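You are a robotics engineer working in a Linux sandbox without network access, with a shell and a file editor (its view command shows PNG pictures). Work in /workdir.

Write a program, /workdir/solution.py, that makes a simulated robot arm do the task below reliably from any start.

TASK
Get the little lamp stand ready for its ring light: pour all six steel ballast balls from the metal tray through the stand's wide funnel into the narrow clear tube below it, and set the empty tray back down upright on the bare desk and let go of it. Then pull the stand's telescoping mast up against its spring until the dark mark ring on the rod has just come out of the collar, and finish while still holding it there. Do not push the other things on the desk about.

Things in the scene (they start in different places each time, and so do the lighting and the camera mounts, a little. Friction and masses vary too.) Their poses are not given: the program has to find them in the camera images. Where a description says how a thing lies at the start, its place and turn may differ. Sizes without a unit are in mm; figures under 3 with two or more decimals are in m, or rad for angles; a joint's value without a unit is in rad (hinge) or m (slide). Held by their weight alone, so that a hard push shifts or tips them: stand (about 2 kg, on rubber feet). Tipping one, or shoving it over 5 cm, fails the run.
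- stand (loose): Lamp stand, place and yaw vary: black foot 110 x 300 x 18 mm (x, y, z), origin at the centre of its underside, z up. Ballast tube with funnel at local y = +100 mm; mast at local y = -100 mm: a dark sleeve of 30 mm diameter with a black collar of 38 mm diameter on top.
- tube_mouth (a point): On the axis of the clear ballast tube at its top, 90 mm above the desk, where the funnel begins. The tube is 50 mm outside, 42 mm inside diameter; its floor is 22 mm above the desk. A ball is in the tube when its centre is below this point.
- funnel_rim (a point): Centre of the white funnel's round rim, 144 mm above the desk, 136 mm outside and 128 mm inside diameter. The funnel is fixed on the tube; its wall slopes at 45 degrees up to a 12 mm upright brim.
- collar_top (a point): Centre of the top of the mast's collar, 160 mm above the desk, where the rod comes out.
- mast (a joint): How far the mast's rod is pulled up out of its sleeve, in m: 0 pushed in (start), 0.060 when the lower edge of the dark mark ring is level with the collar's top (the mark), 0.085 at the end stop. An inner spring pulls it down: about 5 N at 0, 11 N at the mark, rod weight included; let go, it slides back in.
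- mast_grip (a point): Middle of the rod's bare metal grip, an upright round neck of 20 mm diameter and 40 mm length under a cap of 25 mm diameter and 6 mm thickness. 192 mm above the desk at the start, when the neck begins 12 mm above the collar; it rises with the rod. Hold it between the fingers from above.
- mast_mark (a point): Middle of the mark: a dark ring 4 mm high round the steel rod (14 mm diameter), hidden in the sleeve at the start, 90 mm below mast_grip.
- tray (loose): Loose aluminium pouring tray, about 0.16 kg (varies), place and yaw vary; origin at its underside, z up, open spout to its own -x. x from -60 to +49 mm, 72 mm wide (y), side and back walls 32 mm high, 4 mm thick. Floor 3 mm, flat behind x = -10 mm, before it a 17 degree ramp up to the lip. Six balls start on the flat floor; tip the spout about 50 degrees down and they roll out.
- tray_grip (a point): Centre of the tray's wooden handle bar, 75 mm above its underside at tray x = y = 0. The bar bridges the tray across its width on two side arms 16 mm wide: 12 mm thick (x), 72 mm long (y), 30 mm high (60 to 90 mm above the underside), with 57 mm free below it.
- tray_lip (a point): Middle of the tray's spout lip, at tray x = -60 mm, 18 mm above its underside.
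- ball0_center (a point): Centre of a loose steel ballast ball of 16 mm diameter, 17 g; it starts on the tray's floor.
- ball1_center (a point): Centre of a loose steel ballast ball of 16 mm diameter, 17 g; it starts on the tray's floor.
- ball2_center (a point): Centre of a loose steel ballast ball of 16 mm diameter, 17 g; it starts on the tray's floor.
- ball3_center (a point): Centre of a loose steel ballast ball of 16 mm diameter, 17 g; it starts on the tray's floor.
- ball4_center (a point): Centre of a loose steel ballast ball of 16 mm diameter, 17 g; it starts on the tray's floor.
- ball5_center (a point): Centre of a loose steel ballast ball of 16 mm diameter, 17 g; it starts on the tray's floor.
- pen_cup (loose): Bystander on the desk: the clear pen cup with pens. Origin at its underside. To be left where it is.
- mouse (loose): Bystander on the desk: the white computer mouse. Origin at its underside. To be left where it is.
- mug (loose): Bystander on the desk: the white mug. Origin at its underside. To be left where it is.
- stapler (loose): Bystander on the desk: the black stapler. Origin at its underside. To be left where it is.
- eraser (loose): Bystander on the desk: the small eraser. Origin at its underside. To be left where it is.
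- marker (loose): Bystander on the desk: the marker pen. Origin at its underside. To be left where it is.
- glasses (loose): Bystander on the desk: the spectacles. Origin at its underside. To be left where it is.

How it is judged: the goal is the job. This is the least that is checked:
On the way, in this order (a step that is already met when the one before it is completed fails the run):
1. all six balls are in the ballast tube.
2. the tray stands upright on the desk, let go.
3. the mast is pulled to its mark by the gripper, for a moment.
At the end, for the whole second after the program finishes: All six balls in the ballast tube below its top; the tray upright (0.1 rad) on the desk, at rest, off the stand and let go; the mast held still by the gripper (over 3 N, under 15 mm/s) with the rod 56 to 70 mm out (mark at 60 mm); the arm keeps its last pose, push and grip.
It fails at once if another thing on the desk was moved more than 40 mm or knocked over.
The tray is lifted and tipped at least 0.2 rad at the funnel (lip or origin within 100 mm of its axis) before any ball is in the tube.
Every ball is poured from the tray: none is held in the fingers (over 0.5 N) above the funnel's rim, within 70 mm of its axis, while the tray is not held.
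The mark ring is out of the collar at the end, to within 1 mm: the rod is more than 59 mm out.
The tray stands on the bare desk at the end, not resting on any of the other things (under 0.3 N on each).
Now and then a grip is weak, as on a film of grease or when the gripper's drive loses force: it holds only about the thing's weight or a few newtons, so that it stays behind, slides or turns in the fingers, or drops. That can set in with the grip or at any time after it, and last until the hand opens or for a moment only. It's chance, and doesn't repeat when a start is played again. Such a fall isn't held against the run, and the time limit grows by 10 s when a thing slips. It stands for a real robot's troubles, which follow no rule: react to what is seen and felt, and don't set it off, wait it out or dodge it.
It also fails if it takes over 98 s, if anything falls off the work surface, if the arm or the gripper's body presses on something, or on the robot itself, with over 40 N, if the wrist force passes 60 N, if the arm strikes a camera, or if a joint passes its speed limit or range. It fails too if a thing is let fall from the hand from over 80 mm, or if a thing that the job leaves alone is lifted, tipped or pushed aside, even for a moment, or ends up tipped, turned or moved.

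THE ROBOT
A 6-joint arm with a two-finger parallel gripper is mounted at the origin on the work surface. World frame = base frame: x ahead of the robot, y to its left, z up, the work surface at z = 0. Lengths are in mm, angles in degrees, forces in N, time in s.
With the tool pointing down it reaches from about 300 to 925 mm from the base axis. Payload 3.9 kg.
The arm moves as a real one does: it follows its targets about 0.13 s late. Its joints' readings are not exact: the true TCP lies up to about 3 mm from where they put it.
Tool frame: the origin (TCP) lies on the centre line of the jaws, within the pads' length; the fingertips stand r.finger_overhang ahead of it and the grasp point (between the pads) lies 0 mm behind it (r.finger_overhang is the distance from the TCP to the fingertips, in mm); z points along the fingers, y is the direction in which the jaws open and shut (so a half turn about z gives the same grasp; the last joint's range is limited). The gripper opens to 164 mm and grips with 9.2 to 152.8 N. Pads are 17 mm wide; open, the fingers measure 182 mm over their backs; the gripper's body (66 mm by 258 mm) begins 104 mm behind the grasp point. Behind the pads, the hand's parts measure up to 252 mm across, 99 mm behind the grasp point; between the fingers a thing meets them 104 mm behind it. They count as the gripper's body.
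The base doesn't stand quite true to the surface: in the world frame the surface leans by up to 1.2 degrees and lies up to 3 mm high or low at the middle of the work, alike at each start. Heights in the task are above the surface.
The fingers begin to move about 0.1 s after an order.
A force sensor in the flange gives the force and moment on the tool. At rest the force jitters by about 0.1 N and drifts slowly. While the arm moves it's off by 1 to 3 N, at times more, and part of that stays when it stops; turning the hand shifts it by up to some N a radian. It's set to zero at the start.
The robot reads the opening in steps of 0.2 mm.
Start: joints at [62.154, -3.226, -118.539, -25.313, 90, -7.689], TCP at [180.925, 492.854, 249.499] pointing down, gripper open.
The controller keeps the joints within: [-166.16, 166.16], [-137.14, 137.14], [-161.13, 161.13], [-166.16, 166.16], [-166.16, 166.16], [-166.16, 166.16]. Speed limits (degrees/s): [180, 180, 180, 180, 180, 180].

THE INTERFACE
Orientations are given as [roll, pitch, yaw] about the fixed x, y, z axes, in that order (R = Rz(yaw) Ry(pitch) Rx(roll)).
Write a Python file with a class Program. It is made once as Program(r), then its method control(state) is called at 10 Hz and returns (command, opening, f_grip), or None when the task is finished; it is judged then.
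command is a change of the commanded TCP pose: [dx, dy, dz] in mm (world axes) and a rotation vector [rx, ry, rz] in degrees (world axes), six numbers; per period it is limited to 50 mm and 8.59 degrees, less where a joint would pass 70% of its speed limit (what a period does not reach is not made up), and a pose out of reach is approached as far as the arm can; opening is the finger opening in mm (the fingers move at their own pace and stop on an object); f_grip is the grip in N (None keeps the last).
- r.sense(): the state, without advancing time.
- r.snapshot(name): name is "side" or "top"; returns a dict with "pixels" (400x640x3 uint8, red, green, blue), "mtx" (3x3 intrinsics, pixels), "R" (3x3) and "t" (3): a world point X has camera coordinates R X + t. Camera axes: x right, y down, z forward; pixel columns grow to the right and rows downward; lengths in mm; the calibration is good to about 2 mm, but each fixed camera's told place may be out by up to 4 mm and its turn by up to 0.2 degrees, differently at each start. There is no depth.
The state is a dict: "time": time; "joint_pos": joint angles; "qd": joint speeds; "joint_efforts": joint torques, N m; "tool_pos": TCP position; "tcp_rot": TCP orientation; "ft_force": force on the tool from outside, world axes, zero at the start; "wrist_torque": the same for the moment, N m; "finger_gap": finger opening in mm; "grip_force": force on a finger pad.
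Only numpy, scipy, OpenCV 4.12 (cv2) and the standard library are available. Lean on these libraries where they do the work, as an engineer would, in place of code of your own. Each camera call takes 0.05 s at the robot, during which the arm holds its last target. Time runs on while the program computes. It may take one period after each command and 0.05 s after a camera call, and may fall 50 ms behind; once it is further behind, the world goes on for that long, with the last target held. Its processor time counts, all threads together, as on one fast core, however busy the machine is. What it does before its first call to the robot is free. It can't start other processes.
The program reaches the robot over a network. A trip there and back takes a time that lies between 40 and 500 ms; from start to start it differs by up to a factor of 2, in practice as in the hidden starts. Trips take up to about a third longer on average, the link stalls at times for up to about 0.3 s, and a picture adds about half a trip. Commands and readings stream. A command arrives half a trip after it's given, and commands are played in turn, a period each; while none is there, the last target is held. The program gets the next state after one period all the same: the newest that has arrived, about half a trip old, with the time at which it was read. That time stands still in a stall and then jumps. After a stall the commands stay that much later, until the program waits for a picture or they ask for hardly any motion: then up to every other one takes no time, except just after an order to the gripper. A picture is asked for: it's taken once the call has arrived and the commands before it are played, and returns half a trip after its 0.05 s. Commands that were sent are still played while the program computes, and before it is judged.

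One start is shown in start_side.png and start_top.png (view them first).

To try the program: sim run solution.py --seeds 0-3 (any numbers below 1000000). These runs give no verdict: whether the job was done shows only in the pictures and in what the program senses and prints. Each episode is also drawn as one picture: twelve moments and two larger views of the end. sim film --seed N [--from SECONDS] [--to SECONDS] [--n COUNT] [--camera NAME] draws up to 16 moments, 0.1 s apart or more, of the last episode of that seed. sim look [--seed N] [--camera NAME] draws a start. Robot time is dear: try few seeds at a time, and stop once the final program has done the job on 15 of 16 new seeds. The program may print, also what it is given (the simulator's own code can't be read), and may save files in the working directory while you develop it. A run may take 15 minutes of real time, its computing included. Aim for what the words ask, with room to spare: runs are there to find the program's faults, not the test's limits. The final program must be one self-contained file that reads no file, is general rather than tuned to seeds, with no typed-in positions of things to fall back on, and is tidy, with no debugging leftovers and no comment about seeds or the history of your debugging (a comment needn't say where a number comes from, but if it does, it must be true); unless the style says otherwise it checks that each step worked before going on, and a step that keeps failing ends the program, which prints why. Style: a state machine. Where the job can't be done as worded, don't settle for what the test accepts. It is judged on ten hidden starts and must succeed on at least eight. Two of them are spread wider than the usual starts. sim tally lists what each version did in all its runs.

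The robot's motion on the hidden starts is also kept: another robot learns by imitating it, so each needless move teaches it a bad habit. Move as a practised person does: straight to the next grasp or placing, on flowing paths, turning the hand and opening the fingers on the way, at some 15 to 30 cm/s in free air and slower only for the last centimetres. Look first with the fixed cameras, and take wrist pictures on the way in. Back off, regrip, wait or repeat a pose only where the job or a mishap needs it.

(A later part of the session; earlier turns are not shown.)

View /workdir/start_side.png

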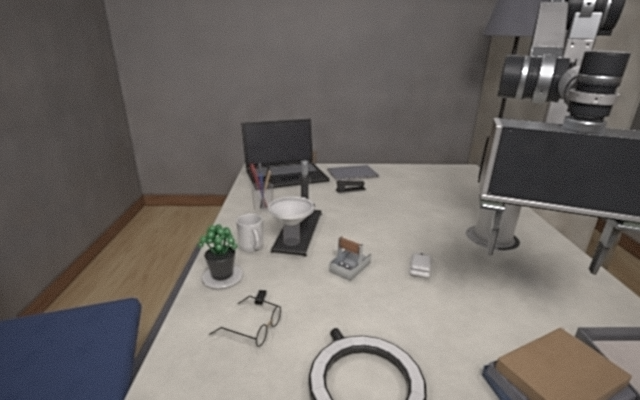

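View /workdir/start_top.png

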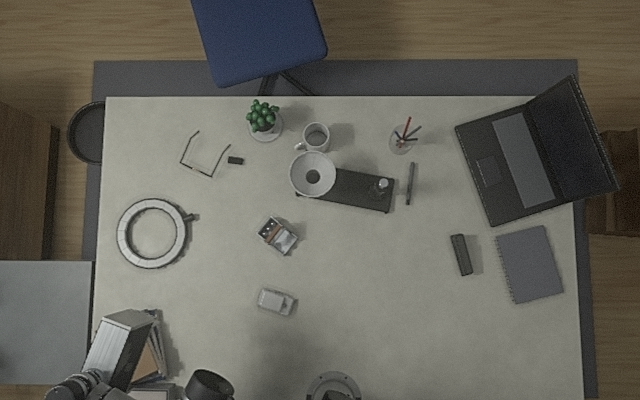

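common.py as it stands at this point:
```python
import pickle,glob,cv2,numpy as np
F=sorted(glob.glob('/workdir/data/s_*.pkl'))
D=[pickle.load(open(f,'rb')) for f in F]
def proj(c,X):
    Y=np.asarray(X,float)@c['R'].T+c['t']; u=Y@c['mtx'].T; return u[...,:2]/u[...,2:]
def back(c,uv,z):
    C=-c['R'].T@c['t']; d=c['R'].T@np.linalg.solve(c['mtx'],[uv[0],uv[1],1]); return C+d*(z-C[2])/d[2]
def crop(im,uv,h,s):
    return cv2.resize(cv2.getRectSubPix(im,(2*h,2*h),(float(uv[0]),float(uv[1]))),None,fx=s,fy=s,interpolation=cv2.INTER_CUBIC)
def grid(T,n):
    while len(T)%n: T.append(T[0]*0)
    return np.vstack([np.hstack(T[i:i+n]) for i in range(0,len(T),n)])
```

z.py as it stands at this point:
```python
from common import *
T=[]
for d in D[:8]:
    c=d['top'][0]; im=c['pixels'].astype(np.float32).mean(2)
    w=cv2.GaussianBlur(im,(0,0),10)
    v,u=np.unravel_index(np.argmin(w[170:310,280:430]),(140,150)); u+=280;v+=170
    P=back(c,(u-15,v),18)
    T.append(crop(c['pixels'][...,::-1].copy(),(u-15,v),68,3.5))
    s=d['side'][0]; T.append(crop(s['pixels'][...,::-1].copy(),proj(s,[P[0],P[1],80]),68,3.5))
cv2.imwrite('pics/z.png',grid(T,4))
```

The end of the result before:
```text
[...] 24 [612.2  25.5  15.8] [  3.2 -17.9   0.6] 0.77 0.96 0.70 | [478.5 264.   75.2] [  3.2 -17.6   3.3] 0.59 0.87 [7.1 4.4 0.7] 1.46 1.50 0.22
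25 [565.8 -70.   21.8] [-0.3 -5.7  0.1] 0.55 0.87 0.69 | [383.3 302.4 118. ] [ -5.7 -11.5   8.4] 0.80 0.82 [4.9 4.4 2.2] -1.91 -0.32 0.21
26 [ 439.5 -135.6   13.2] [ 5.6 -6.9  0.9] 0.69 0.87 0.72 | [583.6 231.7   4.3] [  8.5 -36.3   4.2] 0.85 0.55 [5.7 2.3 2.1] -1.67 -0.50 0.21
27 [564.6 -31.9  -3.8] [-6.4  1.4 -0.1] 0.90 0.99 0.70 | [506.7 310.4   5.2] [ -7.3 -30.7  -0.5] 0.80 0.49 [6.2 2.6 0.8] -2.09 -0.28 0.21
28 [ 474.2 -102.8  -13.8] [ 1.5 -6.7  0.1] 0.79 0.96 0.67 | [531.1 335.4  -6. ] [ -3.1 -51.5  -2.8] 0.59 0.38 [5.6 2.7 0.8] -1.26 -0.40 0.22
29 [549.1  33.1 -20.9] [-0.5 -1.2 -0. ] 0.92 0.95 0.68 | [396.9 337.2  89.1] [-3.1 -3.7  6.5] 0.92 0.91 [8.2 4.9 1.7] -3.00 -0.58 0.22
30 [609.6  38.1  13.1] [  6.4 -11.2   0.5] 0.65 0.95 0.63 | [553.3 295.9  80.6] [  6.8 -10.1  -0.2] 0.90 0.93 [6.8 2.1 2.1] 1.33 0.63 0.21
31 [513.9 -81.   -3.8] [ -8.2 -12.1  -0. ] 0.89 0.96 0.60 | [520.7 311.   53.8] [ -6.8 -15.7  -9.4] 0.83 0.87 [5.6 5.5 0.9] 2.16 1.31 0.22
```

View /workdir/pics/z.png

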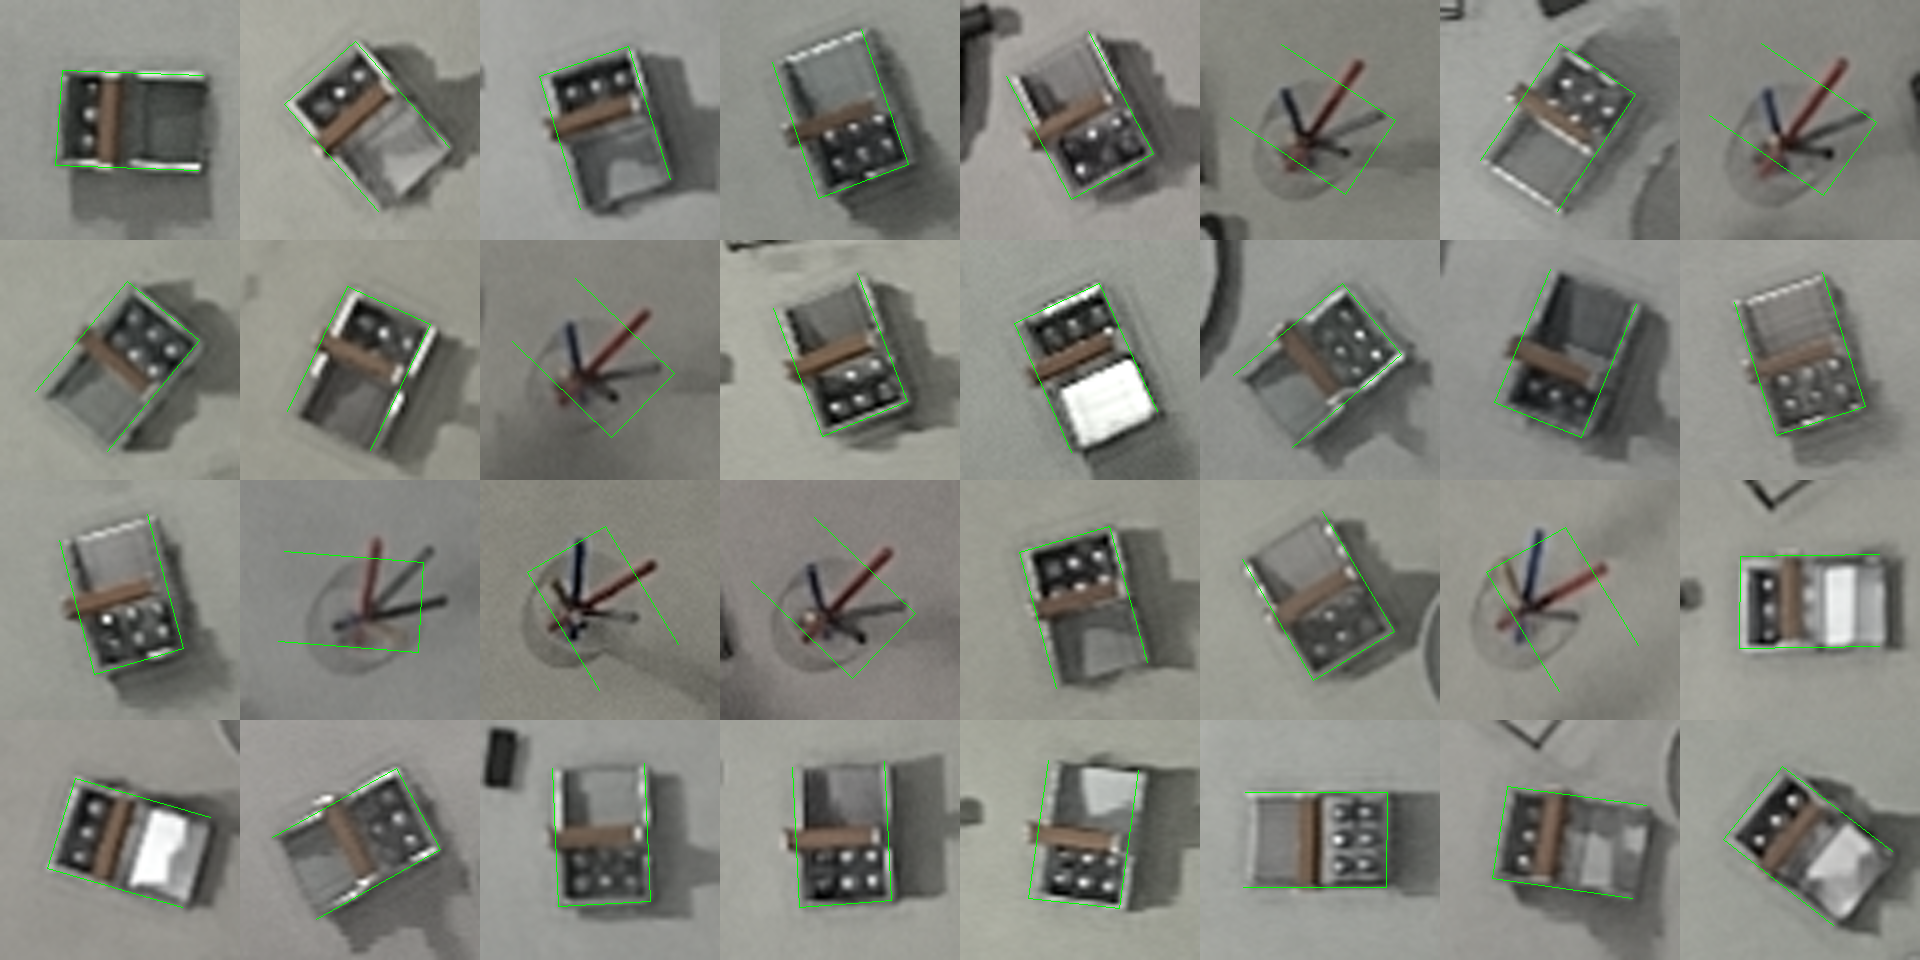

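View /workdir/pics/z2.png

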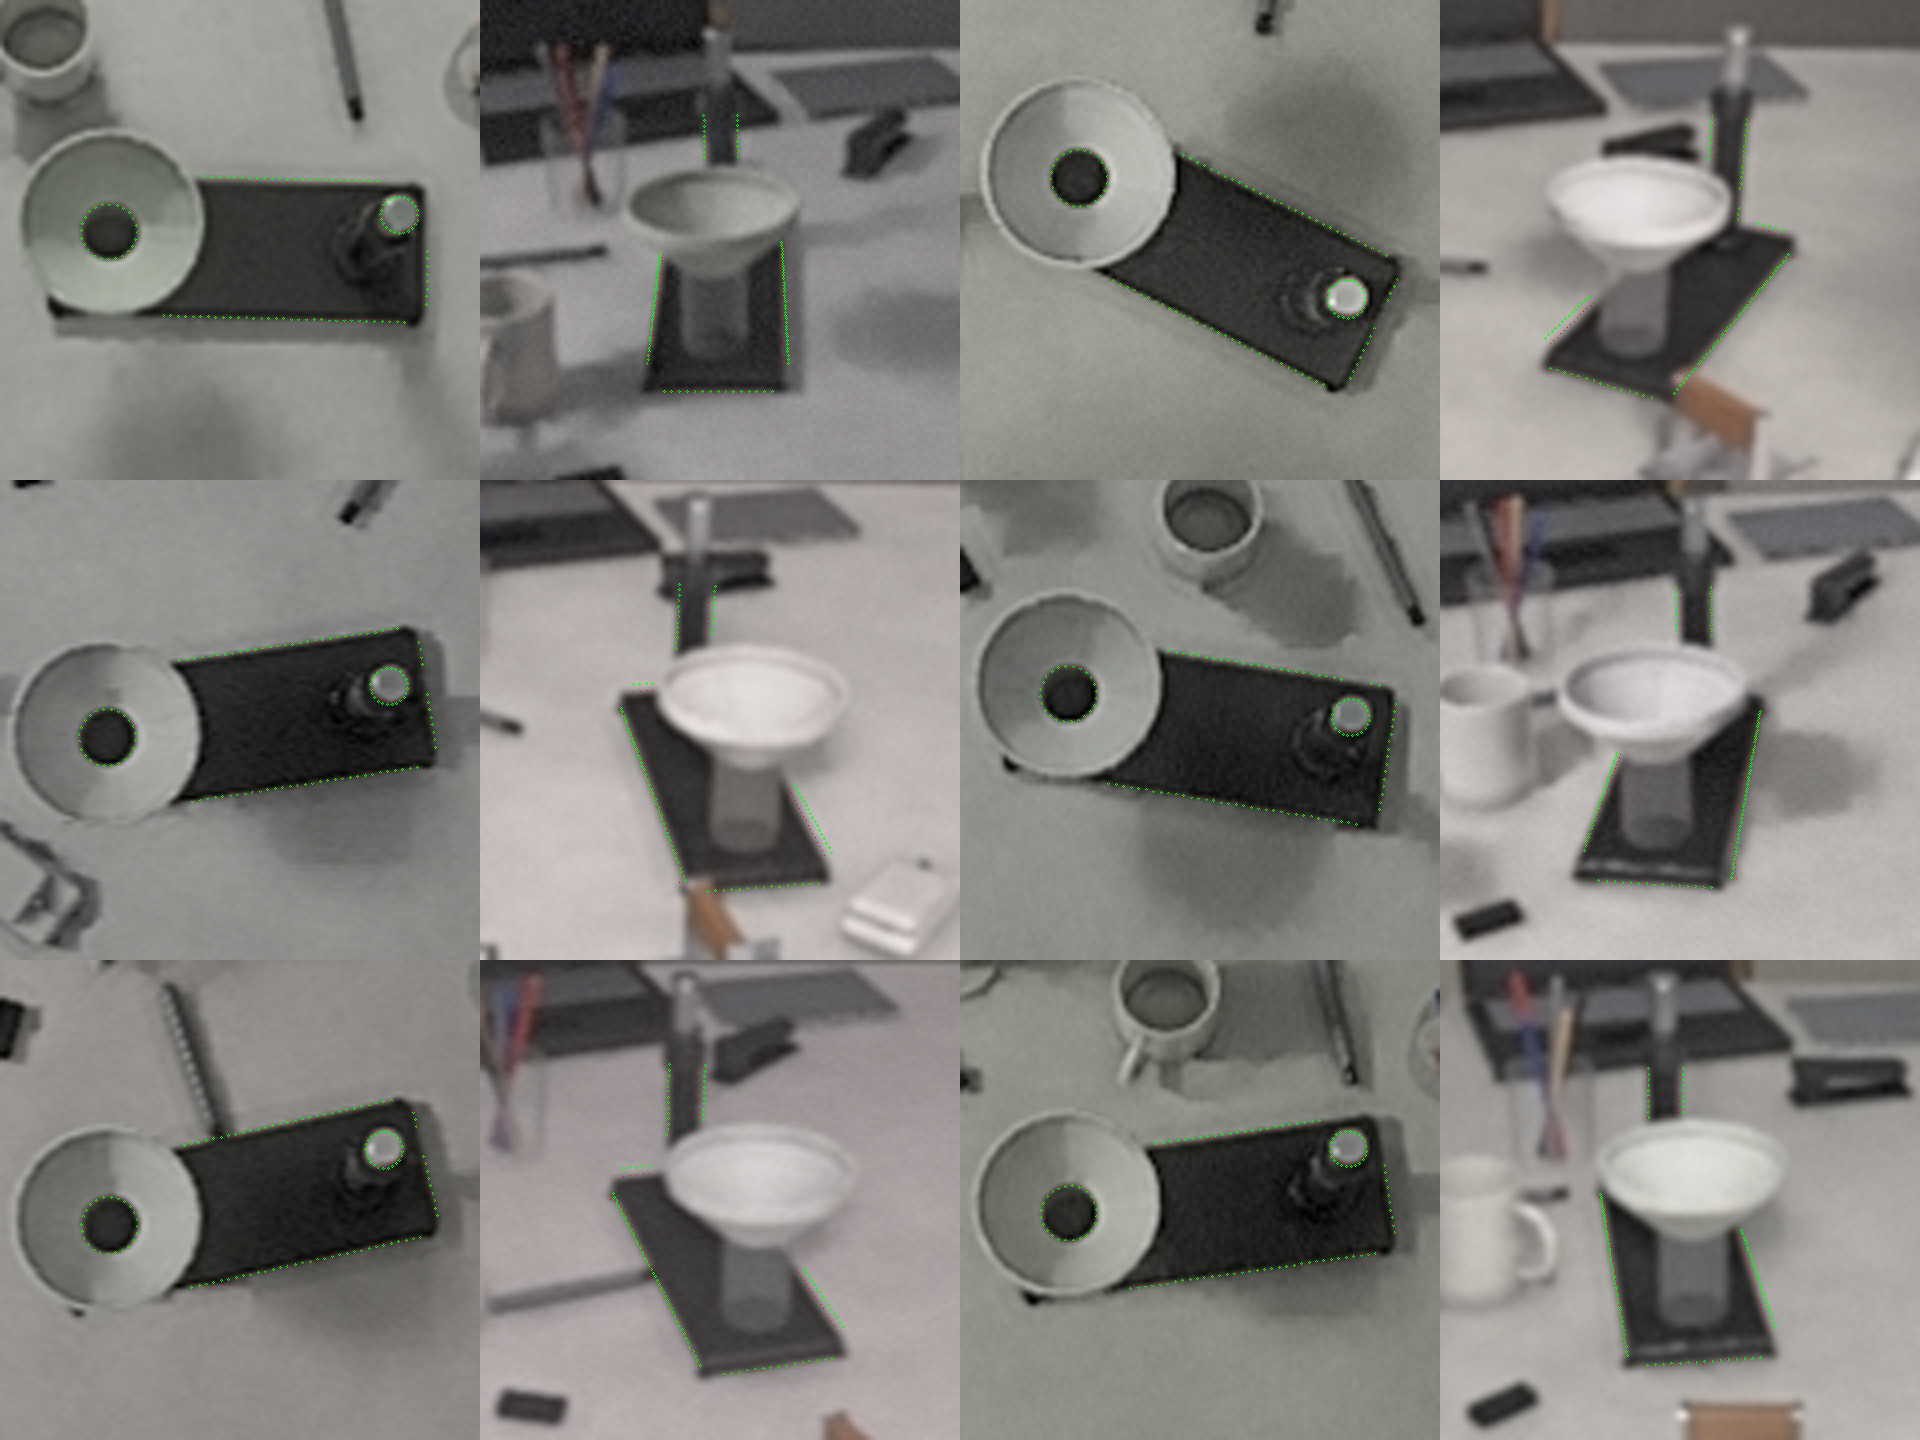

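```bash
cd /workdir; cat > exp1.py <<'E'
import numpy as np, pickle
from scipy.spatial.transform import Rotation as Ro
def down(yaw): return Ro.from_euler('xyz',[180,0,yaw],degrees=True)
class Program:
    def __init__(s,r):
        s.r=r; s.st=r.sense(); s.p=np.array(s.st['tool_pos']); s.R=Ro.from_euler('xyz',s.st['tcp_rot'],degrees=True)
        s.o=164;s.log=[];s.pics=[];s.g=s.run()
    def cmd(s,p,R):
        c=np.r_[p-s.p,(R*s.R.inv()).as_rotvec(degrees=True)]; s.p=np.array(p,float);s.R=R; return c,s.o,20
    def move(s,p,R,T):
        p0,R0=s.p.copy(),s.R; w=(R*R0.inv()).as_rotvec(); n=int(T*10)
        for i in range(1,n+1):
            u=i/n;u=u*u*(3-2*u); yield s.cmd(p0+(np.array(p)-p0)*u,Ro.from_rotvec(w*u)*R0)
    def wait(s,n):
        for i in range(n): yield s.cmd(s.p,s.R)
    def pic(s):
        yield from s.wait(5); s.pics.append((s.st,s.r.snapshot('side'),s.r.snapshot('top')))
    def run(s):
        s.o=40
        yield from s.move([520,620,400],down(90),2.5); yield from s.pic()
        yield from s.move([520,620,400],down(0),2); yield from s.pic()
        s.o=0
        yield from s.move([450,150,300],Ro.from_rotvec([-.9,0,0])*down(0),3); yield from s.pic()
        yield from s.move([450,150,300],Ro.from_rotvec([0,-.9,0])*down(90),3); yield from s.pic()
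        for xy in ([500,330],[640,230],[470,130],[400,-200]):
            yield from s.move([*xy,200],down(90 if xy[1]>0 else 45),2)
            yield from s.move([*xy,26],s.R,1.5); yield from s.wait(6)
            f0=s.st['ft_force'][2]
            while s.st['ft_force'][2]-f0<2 and s.p[2]>0: yield s.cmd(s.p-[0,0,.3],s.R)
            print('touch',s.st['tool_pos'],s.p,s.st['ft_force'],f0)
            yield from s.move([*xy,200],s.R,1.2)
    def control(s,st):
        s.st=st; s.log.append((st,s.p.copy(),s.R.as_rotvec(),s.o))
        c=next(s.g,None)
        if c is None: pickle.dump((s.log,s.pics),open('/workdir/exp1.pkl','wb'))
        return c
E
sim run exp1.py --seeds 0
cat > z.py <<'E'
from common import *
log,pics=pickle.load(open('exp1.pkl','rb'))
T=[]
for st,s,t in pics:
    print(st['tool_pos'],st['joint_pos'],st['ft_force'],st['finger_gap'])
    T.append(crop(s['pixels'][...,::-1].copy(),proj(s,st['tool_pos']+[0,0,50]),80,4))
for st,s,t in pics[2:]:
    T.append(crop(t['pixels'][...,::-1].copy(),proj(t,st['tool_pos']),80,4))
cv2.imwrite('pics/z.png',grid(T,3))
E
python3 z.py
```

View /workdir/pics/z.png

```text
seed 0: stopped at 53.42 s: the force at the wrist passed 60 N (53.42 s)
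  peaks (forces smoothed over 0.04 s; joint_speed as a share of its limit): {'wrist_N': 66.52, 'joint_speed': 0.63}
  printed:
    touch [517.56425828 341.35457304  15.59170622] [500.  330.    6.5] [-5.62645033 -1.16398076  4.40437509] 0.6322792676877083
    touch [657.63454654 241.20664164  13.72338091] [640.  230.    4.1] [-6.55884575 -0.83744213  5.31968468] 0.27497968490637253
    touch [487.68834914 141.24810036  14.92542487] [470.  130.    5.3] [-10.01559027  -2.30796713  12.86127838] 0.29447553047202607
seed 0 drawn, picture: /workdir/pics/film_33_0.png
1 run
Traceback (most recent call last):
  File "/workdir/z.py", line 2, in <module>
    log,pics=pickle.load(open('exp1.pkl','rb'))
                         ~~~~^^^^^^^^^^^^^^^^^
FileNotFoundError: [Errno 2] No such file or directory: 'exp1.pkl'
```

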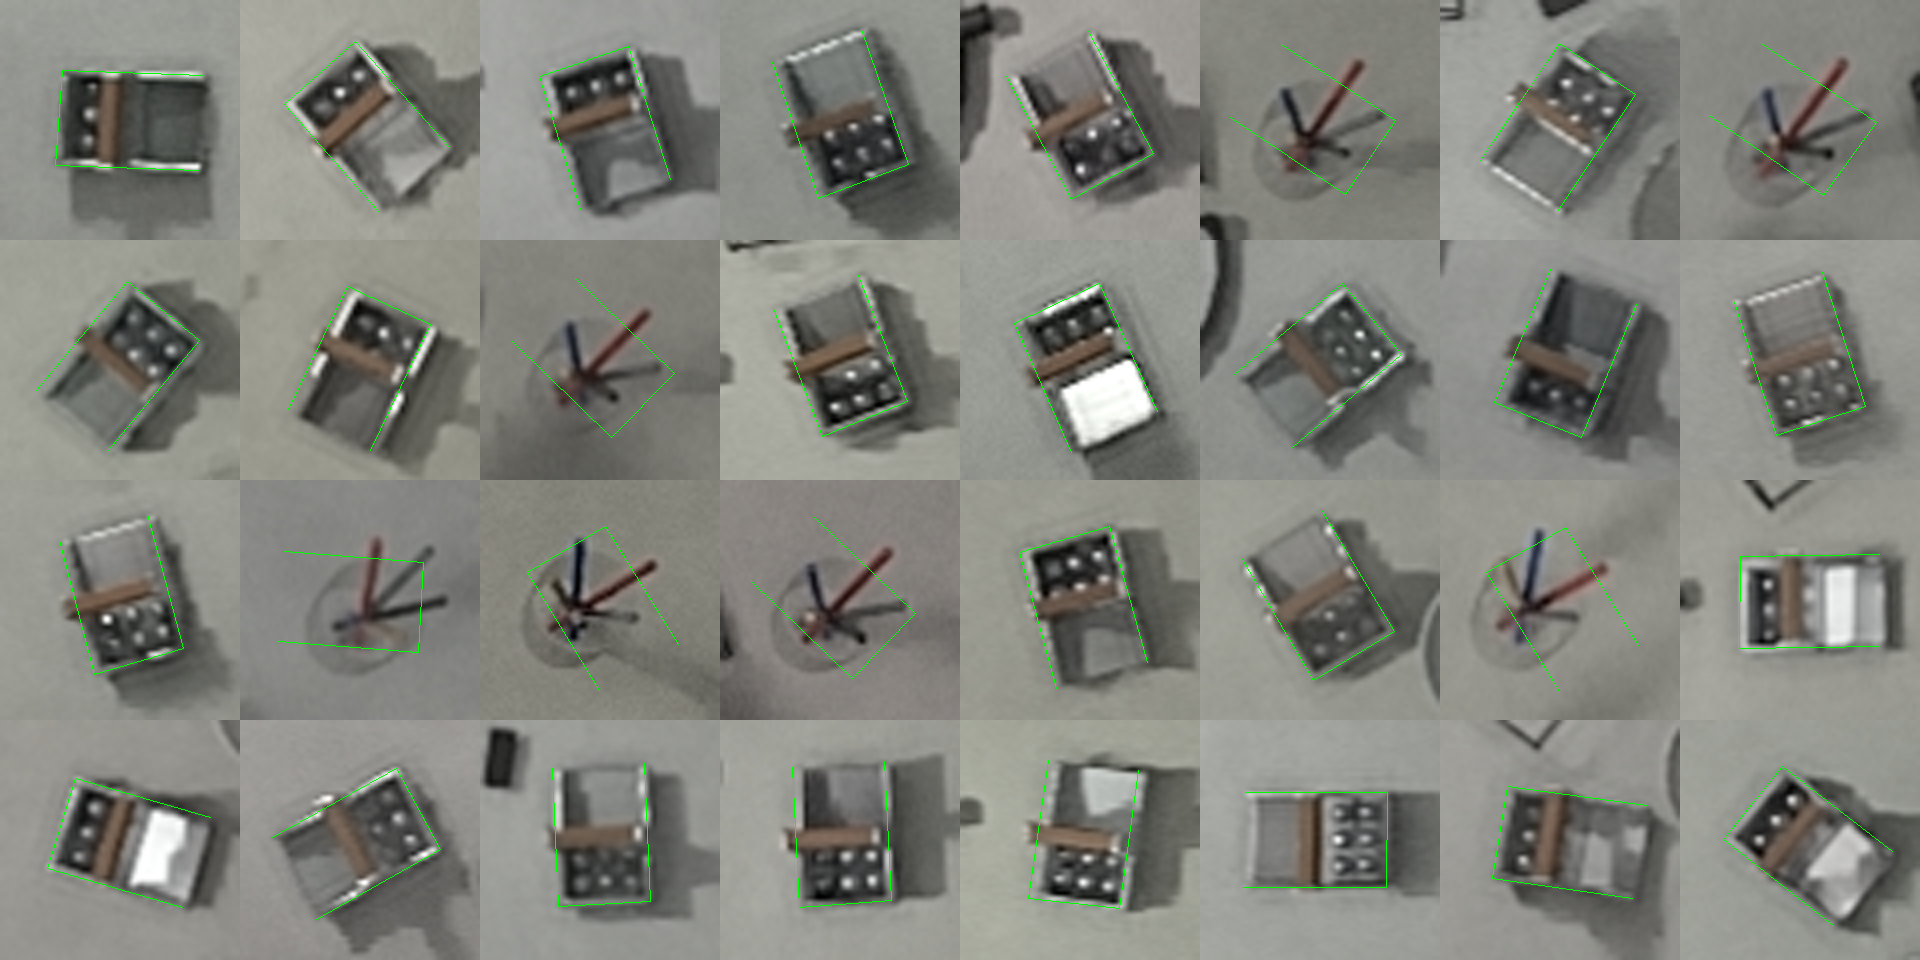

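View /workdir/pics/film_33_0.png

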